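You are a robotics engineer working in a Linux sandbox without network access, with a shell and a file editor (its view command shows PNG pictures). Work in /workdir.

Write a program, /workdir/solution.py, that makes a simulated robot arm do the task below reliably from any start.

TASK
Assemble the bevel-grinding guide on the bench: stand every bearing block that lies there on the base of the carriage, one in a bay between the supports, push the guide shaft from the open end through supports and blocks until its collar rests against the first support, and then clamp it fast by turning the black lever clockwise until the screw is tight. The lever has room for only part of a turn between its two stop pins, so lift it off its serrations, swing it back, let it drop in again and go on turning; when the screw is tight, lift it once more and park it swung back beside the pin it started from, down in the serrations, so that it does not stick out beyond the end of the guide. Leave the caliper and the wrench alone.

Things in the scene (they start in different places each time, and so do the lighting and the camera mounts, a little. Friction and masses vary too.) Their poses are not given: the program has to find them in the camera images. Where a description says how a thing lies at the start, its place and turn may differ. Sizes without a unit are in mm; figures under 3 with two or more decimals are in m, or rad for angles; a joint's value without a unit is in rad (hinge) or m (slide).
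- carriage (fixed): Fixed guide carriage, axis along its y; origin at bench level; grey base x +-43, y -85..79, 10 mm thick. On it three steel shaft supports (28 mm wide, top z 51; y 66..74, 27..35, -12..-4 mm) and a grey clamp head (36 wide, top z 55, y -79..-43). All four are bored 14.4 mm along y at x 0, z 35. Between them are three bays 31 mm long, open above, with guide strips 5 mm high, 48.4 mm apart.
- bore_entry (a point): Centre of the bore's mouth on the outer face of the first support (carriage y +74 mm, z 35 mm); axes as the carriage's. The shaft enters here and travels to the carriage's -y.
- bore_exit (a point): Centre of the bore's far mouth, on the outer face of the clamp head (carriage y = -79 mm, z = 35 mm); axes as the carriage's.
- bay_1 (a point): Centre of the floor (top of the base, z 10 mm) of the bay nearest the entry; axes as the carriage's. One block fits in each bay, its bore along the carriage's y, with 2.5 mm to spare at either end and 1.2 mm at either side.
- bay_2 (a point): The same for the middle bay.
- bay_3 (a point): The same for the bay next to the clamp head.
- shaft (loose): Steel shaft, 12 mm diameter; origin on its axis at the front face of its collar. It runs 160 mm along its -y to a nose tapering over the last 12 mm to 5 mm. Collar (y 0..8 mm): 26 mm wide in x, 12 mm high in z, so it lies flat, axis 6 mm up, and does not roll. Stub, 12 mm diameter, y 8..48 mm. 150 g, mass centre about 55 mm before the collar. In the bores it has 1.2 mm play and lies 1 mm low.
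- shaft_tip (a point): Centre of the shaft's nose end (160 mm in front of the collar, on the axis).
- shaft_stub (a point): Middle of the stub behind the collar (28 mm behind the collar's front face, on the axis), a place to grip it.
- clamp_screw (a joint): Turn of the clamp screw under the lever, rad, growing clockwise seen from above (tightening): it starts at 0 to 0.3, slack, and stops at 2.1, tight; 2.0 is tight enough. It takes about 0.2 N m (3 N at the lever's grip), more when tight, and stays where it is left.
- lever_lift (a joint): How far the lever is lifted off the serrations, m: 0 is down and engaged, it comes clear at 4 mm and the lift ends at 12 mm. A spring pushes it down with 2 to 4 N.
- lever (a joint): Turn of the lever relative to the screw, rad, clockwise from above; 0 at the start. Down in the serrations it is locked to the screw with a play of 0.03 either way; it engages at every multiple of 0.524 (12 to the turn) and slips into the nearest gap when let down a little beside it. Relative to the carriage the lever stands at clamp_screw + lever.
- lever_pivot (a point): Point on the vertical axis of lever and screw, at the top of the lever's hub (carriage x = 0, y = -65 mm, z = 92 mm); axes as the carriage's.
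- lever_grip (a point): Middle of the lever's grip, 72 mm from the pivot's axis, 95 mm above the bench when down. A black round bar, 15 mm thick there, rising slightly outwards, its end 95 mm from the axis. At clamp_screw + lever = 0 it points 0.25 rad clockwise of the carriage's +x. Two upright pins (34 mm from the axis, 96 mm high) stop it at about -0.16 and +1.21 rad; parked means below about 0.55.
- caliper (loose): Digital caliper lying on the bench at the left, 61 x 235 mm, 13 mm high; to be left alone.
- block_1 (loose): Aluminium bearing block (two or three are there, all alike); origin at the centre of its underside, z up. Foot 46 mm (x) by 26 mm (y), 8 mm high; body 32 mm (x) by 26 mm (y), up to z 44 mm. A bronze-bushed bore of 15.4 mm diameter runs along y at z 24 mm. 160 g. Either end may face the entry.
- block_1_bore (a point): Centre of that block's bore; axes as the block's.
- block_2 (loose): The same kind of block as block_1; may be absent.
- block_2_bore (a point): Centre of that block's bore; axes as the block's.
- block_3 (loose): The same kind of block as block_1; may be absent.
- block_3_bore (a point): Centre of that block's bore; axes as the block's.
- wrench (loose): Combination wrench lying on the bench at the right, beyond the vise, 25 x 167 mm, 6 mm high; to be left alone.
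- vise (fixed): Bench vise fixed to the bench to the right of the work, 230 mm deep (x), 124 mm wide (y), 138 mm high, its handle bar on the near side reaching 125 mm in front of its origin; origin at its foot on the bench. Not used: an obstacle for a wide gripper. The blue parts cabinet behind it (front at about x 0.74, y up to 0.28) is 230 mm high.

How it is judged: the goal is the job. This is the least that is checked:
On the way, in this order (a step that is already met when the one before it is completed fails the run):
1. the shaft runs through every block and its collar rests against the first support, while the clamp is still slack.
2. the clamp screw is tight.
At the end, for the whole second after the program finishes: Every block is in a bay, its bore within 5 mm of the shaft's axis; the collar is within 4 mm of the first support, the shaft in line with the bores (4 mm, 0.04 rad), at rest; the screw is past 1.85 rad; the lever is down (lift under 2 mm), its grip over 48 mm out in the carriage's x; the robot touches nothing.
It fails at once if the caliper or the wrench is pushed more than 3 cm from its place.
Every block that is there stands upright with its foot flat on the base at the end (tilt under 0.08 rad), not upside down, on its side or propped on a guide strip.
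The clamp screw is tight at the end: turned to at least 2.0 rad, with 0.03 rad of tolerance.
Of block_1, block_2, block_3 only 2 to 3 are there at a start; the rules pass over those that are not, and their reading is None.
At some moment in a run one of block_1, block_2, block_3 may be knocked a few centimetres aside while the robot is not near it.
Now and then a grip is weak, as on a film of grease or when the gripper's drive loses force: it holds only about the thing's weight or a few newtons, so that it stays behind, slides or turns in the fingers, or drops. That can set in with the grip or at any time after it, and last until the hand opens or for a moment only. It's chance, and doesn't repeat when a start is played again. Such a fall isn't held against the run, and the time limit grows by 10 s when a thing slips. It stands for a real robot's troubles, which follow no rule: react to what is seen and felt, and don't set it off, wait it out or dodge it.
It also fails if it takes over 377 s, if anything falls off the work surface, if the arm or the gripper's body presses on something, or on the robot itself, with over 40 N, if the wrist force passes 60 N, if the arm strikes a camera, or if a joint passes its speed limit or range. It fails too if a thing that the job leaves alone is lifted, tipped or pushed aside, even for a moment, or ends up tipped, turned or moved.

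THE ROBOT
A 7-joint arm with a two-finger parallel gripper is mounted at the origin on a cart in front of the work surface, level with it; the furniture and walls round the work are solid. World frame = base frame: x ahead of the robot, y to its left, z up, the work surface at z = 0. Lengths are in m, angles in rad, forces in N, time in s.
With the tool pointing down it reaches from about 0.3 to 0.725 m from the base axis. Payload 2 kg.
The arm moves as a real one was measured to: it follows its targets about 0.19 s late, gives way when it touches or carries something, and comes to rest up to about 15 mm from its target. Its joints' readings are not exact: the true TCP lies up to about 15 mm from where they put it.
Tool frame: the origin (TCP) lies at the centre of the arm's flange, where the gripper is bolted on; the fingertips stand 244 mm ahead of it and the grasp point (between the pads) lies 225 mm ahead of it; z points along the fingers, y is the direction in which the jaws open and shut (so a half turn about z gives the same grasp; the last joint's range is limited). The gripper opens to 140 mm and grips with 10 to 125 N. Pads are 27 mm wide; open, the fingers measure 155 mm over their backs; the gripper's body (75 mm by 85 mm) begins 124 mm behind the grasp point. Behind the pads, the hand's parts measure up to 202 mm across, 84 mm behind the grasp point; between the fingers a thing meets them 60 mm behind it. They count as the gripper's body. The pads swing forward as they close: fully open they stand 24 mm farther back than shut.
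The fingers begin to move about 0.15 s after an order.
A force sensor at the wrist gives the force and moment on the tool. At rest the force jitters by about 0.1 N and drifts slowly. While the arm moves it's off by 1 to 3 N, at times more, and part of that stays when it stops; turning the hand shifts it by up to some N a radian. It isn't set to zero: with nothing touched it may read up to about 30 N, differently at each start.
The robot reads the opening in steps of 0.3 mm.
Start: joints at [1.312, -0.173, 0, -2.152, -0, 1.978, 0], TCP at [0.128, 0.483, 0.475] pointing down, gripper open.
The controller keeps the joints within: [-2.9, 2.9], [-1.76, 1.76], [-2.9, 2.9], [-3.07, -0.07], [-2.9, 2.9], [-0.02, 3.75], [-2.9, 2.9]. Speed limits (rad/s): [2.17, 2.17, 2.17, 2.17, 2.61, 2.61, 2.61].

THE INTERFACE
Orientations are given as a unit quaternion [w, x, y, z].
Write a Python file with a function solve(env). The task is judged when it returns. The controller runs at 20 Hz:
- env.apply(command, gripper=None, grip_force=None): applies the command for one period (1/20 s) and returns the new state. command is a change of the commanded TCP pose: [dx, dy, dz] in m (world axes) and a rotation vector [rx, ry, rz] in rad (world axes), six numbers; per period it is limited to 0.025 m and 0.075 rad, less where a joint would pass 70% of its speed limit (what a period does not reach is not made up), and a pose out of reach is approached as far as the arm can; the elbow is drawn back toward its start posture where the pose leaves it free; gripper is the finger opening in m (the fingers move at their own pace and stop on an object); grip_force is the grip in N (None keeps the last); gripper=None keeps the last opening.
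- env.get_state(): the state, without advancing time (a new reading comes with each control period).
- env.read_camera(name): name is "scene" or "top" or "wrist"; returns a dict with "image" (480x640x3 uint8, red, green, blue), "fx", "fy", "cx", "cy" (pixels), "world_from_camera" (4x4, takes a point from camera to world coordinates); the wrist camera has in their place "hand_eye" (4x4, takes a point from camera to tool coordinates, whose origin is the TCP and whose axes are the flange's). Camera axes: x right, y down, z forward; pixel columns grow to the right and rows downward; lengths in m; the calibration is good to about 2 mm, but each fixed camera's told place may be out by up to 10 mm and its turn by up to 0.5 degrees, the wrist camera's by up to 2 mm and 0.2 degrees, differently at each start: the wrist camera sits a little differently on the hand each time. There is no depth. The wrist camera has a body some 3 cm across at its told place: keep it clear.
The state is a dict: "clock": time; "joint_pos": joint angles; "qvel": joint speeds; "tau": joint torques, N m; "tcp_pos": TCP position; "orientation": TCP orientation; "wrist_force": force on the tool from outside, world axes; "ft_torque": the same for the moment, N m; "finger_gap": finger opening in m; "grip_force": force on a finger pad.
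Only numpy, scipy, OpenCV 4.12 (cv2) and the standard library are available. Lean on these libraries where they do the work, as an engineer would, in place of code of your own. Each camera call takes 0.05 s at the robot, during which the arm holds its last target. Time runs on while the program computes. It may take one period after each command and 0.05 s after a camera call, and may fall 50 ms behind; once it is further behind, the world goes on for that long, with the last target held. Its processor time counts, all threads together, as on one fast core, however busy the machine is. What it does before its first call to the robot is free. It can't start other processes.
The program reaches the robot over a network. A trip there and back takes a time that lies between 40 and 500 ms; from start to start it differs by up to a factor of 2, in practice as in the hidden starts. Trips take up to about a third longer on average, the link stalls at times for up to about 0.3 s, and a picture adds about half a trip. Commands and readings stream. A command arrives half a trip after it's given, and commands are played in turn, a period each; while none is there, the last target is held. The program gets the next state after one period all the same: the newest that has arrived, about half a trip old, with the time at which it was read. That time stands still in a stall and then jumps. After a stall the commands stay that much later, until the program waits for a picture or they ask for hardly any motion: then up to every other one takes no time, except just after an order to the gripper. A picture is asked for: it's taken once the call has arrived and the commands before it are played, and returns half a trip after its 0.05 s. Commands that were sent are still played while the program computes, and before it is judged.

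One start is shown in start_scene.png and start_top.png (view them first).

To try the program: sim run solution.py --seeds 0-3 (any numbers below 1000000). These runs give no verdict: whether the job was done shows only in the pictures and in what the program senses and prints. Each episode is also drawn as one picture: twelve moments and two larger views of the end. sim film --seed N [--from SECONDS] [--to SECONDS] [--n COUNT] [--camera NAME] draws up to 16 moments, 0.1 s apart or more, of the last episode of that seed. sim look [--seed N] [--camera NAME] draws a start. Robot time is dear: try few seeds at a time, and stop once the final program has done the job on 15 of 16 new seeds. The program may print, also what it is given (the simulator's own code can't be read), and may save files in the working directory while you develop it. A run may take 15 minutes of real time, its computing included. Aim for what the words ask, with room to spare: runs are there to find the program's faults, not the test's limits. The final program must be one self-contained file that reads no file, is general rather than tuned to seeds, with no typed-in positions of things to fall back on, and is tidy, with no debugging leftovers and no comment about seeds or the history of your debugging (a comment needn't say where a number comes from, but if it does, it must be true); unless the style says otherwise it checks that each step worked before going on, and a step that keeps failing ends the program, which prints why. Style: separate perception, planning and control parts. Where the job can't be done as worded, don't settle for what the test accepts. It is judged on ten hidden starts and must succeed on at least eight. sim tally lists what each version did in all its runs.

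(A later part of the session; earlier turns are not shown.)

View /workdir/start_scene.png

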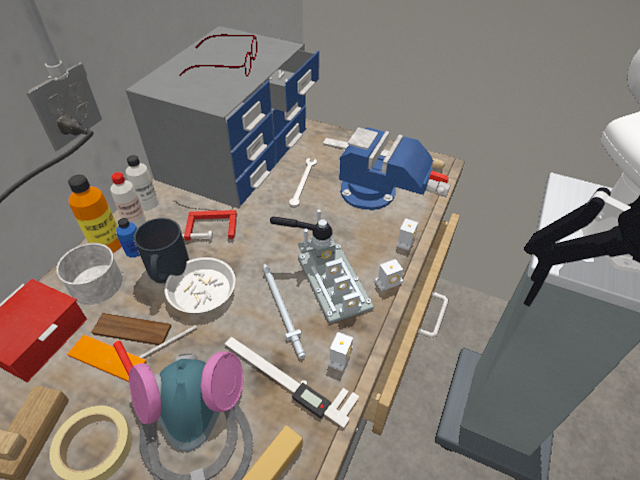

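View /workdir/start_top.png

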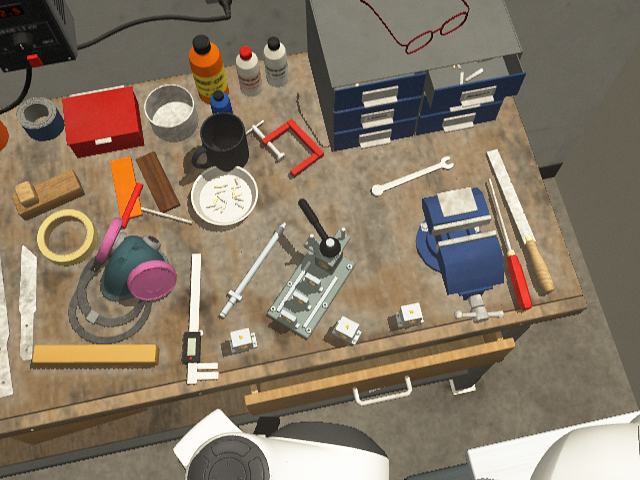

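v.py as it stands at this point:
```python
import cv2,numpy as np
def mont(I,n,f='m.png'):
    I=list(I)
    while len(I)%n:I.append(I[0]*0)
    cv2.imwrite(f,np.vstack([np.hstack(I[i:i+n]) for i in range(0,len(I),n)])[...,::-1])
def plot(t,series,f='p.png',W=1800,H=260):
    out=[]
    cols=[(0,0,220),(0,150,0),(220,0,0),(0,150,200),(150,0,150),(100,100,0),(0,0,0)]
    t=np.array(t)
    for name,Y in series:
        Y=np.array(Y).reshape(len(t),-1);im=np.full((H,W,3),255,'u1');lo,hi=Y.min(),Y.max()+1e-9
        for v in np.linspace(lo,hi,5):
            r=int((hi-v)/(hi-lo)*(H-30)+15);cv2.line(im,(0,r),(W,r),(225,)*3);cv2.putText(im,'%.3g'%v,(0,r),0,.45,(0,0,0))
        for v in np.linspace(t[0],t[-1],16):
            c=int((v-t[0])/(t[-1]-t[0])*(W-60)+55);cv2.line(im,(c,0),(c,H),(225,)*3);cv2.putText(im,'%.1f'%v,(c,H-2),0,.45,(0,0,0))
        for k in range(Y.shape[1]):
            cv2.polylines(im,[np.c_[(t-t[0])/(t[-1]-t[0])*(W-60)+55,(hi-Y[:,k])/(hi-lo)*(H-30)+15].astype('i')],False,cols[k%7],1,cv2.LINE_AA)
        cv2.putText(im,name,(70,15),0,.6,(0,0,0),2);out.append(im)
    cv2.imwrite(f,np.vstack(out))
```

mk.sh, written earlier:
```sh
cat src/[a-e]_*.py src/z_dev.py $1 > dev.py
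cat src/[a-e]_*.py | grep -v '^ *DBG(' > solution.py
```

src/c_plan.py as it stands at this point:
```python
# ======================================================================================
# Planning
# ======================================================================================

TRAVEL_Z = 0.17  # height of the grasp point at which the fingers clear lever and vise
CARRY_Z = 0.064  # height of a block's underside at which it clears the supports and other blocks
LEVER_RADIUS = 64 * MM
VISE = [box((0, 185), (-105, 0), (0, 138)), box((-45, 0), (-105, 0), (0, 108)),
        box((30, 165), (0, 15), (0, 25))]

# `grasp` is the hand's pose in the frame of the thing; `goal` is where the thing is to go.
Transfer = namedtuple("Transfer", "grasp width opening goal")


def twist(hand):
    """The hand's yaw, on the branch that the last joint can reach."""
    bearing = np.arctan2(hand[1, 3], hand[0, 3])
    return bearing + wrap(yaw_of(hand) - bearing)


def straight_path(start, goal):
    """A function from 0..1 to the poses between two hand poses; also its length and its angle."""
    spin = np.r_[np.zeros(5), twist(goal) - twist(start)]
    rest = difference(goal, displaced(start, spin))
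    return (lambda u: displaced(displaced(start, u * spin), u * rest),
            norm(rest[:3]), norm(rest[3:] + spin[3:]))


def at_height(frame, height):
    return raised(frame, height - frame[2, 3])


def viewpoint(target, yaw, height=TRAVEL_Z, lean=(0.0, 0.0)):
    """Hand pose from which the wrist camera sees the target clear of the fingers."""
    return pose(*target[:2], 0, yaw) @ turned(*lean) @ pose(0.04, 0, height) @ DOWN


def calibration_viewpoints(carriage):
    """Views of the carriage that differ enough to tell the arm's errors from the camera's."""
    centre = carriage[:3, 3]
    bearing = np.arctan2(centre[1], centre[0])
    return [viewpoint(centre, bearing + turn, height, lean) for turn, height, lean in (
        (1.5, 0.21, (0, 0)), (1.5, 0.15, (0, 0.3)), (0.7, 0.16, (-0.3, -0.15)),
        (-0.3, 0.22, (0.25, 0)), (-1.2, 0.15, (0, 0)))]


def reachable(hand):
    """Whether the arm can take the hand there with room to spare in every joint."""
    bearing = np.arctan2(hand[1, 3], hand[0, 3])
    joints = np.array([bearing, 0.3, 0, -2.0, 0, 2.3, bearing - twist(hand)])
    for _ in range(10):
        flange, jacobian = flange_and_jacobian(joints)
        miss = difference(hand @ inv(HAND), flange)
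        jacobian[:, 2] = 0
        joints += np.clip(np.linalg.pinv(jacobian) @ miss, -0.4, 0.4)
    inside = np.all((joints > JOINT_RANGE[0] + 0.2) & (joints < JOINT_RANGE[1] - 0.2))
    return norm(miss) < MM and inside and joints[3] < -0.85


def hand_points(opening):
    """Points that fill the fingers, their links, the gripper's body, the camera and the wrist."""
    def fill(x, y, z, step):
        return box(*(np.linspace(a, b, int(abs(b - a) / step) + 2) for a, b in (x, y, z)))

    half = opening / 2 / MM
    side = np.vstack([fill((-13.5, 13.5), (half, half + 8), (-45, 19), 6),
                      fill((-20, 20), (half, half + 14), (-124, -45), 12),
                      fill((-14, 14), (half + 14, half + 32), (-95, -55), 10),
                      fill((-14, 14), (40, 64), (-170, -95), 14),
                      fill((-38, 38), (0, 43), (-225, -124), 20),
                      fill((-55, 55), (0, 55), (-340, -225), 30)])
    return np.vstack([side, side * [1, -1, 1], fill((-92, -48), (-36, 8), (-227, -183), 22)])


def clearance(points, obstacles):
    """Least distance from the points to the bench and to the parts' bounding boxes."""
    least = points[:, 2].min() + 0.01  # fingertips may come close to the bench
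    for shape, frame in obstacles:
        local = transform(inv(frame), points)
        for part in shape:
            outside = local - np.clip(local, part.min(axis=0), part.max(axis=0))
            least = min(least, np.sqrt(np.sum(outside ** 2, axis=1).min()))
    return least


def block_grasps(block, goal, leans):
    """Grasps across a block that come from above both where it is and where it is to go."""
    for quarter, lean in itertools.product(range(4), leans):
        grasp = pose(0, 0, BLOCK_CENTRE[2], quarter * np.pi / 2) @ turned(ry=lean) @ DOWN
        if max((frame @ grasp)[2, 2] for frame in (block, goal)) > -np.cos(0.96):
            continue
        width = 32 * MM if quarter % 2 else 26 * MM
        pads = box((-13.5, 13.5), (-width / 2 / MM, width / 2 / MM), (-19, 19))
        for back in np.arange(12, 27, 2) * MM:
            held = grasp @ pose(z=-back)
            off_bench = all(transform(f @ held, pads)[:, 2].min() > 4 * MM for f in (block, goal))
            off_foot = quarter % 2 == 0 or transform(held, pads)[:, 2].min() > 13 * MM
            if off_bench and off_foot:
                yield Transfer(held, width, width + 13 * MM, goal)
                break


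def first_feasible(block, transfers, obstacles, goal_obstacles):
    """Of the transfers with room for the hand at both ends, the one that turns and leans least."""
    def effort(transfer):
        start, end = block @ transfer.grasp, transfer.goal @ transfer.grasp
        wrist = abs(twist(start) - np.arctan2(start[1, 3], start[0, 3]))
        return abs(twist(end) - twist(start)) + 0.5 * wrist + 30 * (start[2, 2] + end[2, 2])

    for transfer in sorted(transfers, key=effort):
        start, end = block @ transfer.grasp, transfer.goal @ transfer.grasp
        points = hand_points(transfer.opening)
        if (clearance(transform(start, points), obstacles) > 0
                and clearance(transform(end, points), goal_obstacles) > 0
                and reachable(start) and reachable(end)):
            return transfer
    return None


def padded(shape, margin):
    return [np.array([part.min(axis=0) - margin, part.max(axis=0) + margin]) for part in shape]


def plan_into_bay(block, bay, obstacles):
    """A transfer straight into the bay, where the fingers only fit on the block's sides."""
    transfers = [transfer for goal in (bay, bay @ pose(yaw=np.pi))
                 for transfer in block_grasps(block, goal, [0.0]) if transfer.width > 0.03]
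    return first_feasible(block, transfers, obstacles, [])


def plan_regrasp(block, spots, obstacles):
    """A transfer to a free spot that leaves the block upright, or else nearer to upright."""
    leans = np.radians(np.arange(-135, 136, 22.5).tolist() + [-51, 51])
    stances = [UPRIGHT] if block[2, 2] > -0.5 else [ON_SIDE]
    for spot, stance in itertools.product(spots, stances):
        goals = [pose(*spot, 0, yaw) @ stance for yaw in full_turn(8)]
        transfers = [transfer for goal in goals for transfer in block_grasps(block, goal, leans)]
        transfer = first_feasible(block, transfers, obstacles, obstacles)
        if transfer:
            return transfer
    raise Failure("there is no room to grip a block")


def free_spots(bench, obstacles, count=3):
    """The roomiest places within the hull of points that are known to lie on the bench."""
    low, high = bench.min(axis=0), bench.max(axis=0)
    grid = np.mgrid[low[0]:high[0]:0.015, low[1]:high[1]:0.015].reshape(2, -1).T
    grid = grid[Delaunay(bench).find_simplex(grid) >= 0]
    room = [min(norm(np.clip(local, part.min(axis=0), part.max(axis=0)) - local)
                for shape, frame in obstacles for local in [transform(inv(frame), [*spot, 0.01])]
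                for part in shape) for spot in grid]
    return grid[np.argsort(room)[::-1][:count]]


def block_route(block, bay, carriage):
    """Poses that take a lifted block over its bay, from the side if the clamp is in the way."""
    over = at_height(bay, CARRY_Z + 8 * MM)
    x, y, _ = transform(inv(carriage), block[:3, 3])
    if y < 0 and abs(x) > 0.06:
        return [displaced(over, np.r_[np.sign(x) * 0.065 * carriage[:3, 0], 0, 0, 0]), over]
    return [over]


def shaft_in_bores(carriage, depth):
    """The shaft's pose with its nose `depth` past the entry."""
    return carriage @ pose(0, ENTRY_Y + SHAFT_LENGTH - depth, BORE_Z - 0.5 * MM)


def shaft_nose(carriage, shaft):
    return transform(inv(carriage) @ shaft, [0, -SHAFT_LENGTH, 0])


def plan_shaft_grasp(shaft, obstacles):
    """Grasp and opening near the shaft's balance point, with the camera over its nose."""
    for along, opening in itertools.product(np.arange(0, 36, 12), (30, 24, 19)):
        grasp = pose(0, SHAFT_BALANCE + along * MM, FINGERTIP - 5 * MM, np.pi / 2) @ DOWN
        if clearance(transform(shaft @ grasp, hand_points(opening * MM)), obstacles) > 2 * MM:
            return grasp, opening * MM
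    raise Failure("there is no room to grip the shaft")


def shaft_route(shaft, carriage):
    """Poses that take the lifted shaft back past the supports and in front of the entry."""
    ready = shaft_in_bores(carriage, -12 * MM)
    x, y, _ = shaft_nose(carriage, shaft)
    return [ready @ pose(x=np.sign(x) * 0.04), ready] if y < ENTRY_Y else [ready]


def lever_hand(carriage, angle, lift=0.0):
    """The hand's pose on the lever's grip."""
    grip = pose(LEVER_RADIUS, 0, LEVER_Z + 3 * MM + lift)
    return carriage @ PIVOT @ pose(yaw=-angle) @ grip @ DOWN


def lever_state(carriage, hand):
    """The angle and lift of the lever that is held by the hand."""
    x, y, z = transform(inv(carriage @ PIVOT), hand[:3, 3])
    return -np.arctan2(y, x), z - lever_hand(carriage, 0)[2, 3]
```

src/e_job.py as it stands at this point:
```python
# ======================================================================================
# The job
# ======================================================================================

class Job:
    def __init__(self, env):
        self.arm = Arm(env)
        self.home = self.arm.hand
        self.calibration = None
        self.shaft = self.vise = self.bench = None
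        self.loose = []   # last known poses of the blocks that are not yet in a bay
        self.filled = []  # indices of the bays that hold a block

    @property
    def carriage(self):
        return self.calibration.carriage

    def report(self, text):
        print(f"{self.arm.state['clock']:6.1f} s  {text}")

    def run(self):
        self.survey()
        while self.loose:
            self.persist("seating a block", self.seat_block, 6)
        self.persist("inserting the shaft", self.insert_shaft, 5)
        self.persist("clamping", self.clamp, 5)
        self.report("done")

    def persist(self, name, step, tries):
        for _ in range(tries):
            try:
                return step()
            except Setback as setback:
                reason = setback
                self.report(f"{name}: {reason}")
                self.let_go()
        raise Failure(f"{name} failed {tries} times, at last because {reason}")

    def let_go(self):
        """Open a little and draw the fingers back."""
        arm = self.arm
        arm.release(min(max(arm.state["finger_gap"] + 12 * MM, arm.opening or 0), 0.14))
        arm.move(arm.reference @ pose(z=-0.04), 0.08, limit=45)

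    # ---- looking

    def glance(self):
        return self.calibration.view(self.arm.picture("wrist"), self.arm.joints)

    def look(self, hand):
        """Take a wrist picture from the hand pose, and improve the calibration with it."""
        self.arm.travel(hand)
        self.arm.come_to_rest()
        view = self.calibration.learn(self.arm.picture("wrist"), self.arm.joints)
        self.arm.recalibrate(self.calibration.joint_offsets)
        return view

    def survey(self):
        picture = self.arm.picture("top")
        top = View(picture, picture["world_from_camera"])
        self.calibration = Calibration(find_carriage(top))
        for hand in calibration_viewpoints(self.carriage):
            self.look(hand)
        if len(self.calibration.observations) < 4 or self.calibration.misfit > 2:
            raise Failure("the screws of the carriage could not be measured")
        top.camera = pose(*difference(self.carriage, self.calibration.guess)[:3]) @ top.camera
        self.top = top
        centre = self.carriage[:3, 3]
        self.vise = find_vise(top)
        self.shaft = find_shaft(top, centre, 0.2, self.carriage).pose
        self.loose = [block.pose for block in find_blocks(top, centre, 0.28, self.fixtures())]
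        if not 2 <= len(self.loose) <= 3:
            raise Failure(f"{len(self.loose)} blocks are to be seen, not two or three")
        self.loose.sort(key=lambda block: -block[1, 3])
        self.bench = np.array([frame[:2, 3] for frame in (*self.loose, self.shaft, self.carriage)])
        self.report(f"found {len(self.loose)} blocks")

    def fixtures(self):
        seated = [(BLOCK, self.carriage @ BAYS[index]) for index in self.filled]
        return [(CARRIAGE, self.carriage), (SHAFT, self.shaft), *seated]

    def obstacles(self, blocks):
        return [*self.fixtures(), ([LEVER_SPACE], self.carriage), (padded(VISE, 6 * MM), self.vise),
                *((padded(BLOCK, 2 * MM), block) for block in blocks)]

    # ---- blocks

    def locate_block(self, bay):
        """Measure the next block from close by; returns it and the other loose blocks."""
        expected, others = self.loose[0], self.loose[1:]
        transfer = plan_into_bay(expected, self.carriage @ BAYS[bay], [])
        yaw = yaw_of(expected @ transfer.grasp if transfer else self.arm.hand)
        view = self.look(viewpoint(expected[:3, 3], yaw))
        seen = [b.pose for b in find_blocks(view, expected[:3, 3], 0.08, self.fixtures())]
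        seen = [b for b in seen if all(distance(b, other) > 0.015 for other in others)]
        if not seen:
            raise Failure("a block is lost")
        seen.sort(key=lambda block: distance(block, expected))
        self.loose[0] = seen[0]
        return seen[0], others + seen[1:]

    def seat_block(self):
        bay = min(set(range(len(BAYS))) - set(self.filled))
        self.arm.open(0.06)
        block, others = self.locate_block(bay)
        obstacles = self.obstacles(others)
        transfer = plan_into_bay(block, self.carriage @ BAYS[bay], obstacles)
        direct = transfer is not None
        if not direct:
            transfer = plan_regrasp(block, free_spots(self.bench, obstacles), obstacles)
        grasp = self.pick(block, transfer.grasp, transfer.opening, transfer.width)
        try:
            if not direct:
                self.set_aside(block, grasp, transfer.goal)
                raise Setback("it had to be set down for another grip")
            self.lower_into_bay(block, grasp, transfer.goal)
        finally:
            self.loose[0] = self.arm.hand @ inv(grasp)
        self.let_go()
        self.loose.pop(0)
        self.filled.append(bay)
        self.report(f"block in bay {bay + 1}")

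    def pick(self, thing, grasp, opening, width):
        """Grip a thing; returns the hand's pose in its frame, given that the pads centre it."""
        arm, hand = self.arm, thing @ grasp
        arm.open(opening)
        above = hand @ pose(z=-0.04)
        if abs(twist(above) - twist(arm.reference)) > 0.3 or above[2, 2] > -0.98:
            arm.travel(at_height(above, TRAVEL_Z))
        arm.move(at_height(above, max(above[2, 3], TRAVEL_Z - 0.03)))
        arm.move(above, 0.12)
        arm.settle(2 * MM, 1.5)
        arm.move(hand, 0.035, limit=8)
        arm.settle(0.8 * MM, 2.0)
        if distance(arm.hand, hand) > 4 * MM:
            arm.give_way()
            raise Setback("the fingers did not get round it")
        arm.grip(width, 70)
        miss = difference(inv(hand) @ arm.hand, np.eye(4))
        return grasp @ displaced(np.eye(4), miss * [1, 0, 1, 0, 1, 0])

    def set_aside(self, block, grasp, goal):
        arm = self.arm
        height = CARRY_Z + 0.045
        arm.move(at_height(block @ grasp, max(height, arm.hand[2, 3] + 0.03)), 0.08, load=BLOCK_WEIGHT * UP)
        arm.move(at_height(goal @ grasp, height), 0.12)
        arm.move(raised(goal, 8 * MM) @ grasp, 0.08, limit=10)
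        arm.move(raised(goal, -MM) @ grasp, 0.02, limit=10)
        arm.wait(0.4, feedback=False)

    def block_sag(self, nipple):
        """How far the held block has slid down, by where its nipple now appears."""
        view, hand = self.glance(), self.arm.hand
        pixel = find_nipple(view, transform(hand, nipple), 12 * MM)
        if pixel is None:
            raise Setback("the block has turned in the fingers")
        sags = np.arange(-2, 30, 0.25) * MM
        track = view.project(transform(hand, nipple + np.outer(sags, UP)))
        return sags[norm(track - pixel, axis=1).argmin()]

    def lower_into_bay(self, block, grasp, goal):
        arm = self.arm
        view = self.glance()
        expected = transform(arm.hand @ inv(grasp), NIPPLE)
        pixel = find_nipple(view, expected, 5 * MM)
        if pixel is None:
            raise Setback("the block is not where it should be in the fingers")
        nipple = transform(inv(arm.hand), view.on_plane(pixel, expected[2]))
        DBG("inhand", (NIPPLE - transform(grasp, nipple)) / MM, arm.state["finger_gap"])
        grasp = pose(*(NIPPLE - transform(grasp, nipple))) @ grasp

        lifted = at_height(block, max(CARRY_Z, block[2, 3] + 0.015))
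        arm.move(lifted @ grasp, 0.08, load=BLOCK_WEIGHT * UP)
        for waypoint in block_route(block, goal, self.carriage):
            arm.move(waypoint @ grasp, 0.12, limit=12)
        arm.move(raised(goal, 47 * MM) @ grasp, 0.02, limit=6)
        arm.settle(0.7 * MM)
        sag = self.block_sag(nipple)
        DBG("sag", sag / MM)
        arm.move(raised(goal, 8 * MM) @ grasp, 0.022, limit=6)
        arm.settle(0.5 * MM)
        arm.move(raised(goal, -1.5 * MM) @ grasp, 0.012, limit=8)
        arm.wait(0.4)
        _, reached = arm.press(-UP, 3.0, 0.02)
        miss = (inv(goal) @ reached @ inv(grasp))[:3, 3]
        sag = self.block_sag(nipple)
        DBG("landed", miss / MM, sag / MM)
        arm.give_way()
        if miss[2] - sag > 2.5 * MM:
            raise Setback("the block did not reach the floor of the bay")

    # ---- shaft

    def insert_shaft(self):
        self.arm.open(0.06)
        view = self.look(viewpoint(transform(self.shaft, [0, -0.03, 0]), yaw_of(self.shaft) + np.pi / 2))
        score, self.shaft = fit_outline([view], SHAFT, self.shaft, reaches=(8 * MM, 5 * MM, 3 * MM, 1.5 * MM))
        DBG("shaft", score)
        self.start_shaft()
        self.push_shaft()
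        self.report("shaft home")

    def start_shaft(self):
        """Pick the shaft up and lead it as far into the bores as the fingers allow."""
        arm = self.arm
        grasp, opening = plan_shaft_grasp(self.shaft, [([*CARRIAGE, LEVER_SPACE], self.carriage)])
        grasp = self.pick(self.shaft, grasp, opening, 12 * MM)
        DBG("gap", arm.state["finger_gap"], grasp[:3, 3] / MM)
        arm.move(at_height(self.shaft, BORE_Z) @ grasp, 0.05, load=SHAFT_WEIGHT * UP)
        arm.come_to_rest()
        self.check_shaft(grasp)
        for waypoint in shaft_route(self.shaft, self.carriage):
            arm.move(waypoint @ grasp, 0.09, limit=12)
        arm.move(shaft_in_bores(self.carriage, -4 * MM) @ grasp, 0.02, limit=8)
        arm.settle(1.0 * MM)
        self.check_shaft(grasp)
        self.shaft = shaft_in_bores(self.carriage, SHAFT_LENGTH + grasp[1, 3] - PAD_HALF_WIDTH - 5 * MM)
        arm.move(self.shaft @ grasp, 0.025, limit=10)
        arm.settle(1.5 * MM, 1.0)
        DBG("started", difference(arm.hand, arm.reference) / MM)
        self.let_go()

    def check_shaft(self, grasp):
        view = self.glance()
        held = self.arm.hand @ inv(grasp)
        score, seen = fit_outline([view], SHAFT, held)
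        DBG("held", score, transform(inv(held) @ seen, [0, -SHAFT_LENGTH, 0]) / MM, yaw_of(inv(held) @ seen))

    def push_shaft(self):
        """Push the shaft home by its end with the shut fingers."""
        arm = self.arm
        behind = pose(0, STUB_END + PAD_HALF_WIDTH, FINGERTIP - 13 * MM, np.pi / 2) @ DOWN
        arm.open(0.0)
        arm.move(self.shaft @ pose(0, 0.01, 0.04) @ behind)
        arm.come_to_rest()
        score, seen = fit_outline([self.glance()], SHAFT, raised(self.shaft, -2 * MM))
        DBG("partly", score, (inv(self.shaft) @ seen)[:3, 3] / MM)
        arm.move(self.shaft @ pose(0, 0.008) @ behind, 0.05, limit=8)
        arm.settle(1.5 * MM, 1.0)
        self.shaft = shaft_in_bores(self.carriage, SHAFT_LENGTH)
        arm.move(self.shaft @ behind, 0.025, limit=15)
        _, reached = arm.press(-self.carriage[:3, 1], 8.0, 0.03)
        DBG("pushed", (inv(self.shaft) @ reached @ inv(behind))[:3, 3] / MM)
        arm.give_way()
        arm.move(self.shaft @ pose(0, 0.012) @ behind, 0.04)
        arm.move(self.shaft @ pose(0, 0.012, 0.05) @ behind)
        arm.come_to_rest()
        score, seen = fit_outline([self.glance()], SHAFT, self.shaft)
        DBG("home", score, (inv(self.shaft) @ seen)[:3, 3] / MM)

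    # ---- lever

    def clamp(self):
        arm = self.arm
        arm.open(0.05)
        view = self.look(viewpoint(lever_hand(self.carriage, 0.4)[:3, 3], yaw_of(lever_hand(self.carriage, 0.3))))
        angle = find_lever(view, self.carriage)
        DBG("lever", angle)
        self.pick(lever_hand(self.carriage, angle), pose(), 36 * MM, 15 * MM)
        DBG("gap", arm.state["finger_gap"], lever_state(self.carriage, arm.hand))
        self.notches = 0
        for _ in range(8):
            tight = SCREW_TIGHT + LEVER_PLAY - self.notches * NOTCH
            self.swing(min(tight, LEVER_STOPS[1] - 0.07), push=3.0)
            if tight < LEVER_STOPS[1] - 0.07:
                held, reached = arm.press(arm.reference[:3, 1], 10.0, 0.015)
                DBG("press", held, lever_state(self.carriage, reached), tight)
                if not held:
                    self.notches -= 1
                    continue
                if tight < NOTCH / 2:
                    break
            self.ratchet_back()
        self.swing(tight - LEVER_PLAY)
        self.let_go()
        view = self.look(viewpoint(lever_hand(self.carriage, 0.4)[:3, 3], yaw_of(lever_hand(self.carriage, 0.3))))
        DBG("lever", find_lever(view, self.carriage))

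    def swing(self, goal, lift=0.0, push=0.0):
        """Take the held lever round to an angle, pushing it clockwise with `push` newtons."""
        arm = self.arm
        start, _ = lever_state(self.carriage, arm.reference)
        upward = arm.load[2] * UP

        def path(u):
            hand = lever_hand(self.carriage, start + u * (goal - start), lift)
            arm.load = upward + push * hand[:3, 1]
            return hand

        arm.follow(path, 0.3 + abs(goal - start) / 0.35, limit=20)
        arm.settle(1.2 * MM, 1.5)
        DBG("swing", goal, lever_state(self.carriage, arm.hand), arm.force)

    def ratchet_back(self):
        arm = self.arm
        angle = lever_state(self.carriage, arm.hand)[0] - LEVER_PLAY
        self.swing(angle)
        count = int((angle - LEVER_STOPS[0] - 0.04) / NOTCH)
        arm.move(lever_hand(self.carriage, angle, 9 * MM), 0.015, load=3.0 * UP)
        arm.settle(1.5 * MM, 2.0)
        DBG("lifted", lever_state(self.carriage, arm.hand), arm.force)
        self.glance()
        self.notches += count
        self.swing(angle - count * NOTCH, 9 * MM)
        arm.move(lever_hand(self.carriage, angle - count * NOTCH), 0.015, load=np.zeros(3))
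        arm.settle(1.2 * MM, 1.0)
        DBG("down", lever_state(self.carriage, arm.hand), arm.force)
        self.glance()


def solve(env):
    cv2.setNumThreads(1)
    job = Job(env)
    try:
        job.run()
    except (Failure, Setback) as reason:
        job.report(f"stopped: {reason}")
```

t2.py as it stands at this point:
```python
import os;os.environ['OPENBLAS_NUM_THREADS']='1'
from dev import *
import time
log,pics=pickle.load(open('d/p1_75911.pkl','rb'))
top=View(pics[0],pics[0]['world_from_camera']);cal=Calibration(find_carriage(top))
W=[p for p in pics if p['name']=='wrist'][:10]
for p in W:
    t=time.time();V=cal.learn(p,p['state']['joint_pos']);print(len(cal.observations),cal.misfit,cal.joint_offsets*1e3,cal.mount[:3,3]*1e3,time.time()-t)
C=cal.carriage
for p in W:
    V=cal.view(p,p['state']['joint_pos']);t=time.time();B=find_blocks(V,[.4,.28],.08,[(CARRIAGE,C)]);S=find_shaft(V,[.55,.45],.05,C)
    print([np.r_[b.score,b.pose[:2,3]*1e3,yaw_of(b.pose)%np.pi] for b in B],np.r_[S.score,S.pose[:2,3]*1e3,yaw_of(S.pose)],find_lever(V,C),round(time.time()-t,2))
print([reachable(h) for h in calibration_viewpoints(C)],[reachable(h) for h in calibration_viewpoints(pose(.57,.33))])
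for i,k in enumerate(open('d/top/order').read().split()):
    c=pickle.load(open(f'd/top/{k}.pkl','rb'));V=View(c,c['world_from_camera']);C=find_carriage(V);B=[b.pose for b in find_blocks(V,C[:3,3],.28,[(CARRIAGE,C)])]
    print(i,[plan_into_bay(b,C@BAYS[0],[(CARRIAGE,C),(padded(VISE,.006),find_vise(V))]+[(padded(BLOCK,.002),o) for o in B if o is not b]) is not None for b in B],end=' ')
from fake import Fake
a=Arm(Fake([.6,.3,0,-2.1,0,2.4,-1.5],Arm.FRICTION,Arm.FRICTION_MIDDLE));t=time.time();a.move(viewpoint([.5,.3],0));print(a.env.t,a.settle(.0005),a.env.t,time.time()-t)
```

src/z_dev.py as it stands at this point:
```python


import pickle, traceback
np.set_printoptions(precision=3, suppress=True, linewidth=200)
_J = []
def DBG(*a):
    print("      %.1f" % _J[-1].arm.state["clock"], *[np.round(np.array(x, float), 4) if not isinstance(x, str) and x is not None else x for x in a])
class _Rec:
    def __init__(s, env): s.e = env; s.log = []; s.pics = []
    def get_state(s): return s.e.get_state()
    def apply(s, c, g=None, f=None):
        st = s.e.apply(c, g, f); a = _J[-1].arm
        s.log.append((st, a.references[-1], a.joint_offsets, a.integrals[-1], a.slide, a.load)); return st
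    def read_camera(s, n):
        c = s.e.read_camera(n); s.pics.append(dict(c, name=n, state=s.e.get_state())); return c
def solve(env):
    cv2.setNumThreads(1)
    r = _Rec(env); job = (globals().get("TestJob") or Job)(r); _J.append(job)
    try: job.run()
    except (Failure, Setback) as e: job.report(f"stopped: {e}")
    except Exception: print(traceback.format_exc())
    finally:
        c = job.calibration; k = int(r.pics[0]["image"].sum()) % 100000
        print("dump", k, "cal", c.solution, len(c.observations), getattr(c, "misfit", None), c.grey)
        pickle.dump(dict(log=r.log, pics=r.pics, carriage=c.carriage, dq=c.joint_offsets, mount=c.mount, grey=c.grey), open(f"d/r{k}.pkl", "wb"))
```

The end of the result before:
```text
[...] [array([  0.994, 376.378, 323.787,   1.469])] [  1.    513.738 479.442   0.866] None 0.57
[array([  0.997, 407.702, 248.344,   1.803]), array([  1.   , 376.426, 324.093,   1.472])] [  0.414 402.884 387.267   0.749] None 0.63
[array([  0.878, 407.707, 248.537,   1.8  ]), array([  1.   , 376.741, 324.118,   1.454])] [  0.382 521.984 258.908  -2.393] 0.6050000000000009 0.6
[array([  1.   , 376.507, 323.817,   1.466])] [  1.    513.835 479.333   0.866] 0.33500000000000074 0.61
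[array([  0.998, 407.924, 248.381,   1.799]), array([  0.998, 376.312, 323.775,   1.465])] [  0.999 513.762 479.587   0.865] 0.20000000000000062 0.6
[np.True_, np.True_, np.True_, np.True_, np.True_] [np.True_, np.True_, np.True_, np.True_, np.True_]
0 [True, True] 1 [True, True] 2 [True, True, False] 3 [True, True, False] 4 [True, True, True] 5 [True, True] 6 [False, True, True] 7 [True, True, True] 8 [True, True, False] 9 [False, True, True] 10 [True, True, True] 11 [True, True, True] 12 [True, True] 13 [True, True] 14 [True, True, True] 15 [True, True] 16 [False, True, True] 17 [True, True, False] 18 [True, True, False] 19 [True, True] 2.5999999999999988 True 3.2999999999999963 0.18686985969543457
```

```bash
cd /workdir; python3 - <<'E'
s=open('src/c_plan.py').read()
s=s.replace("""                      fill((-14, 14), (40, 64), (-170, -95), 14),
""","""                      fill((-14, 14), (40, 57), (-130, -95), 12),
                      fill((-14, 14), (40, 64), (-170, -130), 14),
""")
open('src/c_plan.py','w').write(s)
E
sed -i 's/padded(VISE, 6/padded(VISE, 5/' src/e_job.py; sh mk.sh; time sim run dev.py --seeds 1
```

```text
seed 1: ran (40.81 s, 2.11 s of it while the program computed)
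  peaks (forces smoothed over 0.04 s; joint_speed as a share of its limit): {'wrist_N': 5.22, 'joint_speed': 0.58}
  printed:
      13.7 s  found 2 blocks
          24.5 inhand [ 1.034  0.508 -0.002] 0.0291
          28.7 sag 0.0
          35.4 landed [ 0.982 -0.349  4.752] 0.0
      35.4 s  seating a block: the block did not reach the floor of the bay
      39.3 s  stopped: a block is lost
    dump 99591 cal [ 0.305  0.149 -0.934 -0.908  2.178 -1.204 -1.687 -0.211  1.175 -1.89   0.889  1.608  0.002  0.456 -0.91   0.003] 7 0.865343440408638 0.03383044818639029
seed 1 drawn, picture: /workdir/pics/film_47_1.png
1 run

real	1m22.001s
user	0m0.036s
sys	0m0.007s
```

```bash
cd /workdir; cat > an.py <<'E'
import os;os.environ['OPENBLAS_NUM_THREADS']='1'
from dev import *
import v,sys,time
def load(k):return pickle.load(open(f'd/r{k}.pkl','rb'))
def vw(D,i):
    p=D['pics'][i];return View(p,joint_frames(p['state']['joint_pos']+D['dq'])[-1]@p['hand_eye']@D['mount'] if p['name']=='wrist' else p['world_from_camera'],D['grey'])
def draw(im,view,shape,f,c=(0,255,0),s=1):
    p,n=outline(view,shape,f)
    for u in view.project(transform(f,p)):cv2.circle(im,tuple(np.int32((u+.5)*s).tolist()),0,c,-1)
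if __name__=='__main__':
    D=load(sys.argv[1]);a,b=map(float,sys.argv[2:4]);Ci=inv(D['carriage'])
    L=[l for l in D['log'] if a<=l[0]['clock']<=b];t=[l[0]['clock'] for l in L]
    H=[Ci@joint_frames(l[0]['joint_pos']+l[2])[-1]@HAND for l in L];R=[Ci@l[1]@HAND for l in L]
    F=np.array([Ci[:3,:3]@l[0]['wrist_force'] for l in L])
    v.plot(t,[(n,[[r[i,3]*1e3,h[i,3]*1e3] for r,h in zip(R,H)]) for i,n in enumerate('xyz')]+[('rot',np.clip([difference(h,r)[3:] for r,h in zip(R,H)],-.04,.04)),('F',F-F[0]),('int',[l[3] for l in L]),('gap,gf',[[l[0]['finger_gap']*1e3,l[0]['grip_force']] for l in L])],H=200,W=1500)
    I=[]
    for i,p in enumerate(D['pics']):
        if a<=p['state']['clock']<=b:im=p['image'].copy();cv2.putText(im,'%d %.1f'%(i,p['state']['clock']),(5,25),0,.8,(255,0,0),2);I.append(im)
    if I:v.mont(I[:12],3)
E
python3 an.py 99591 27.3 36; cp p.png p2.png; python3 an.py 99591 2 41
```

View /workdir/m.png

View /workdir/p2.png

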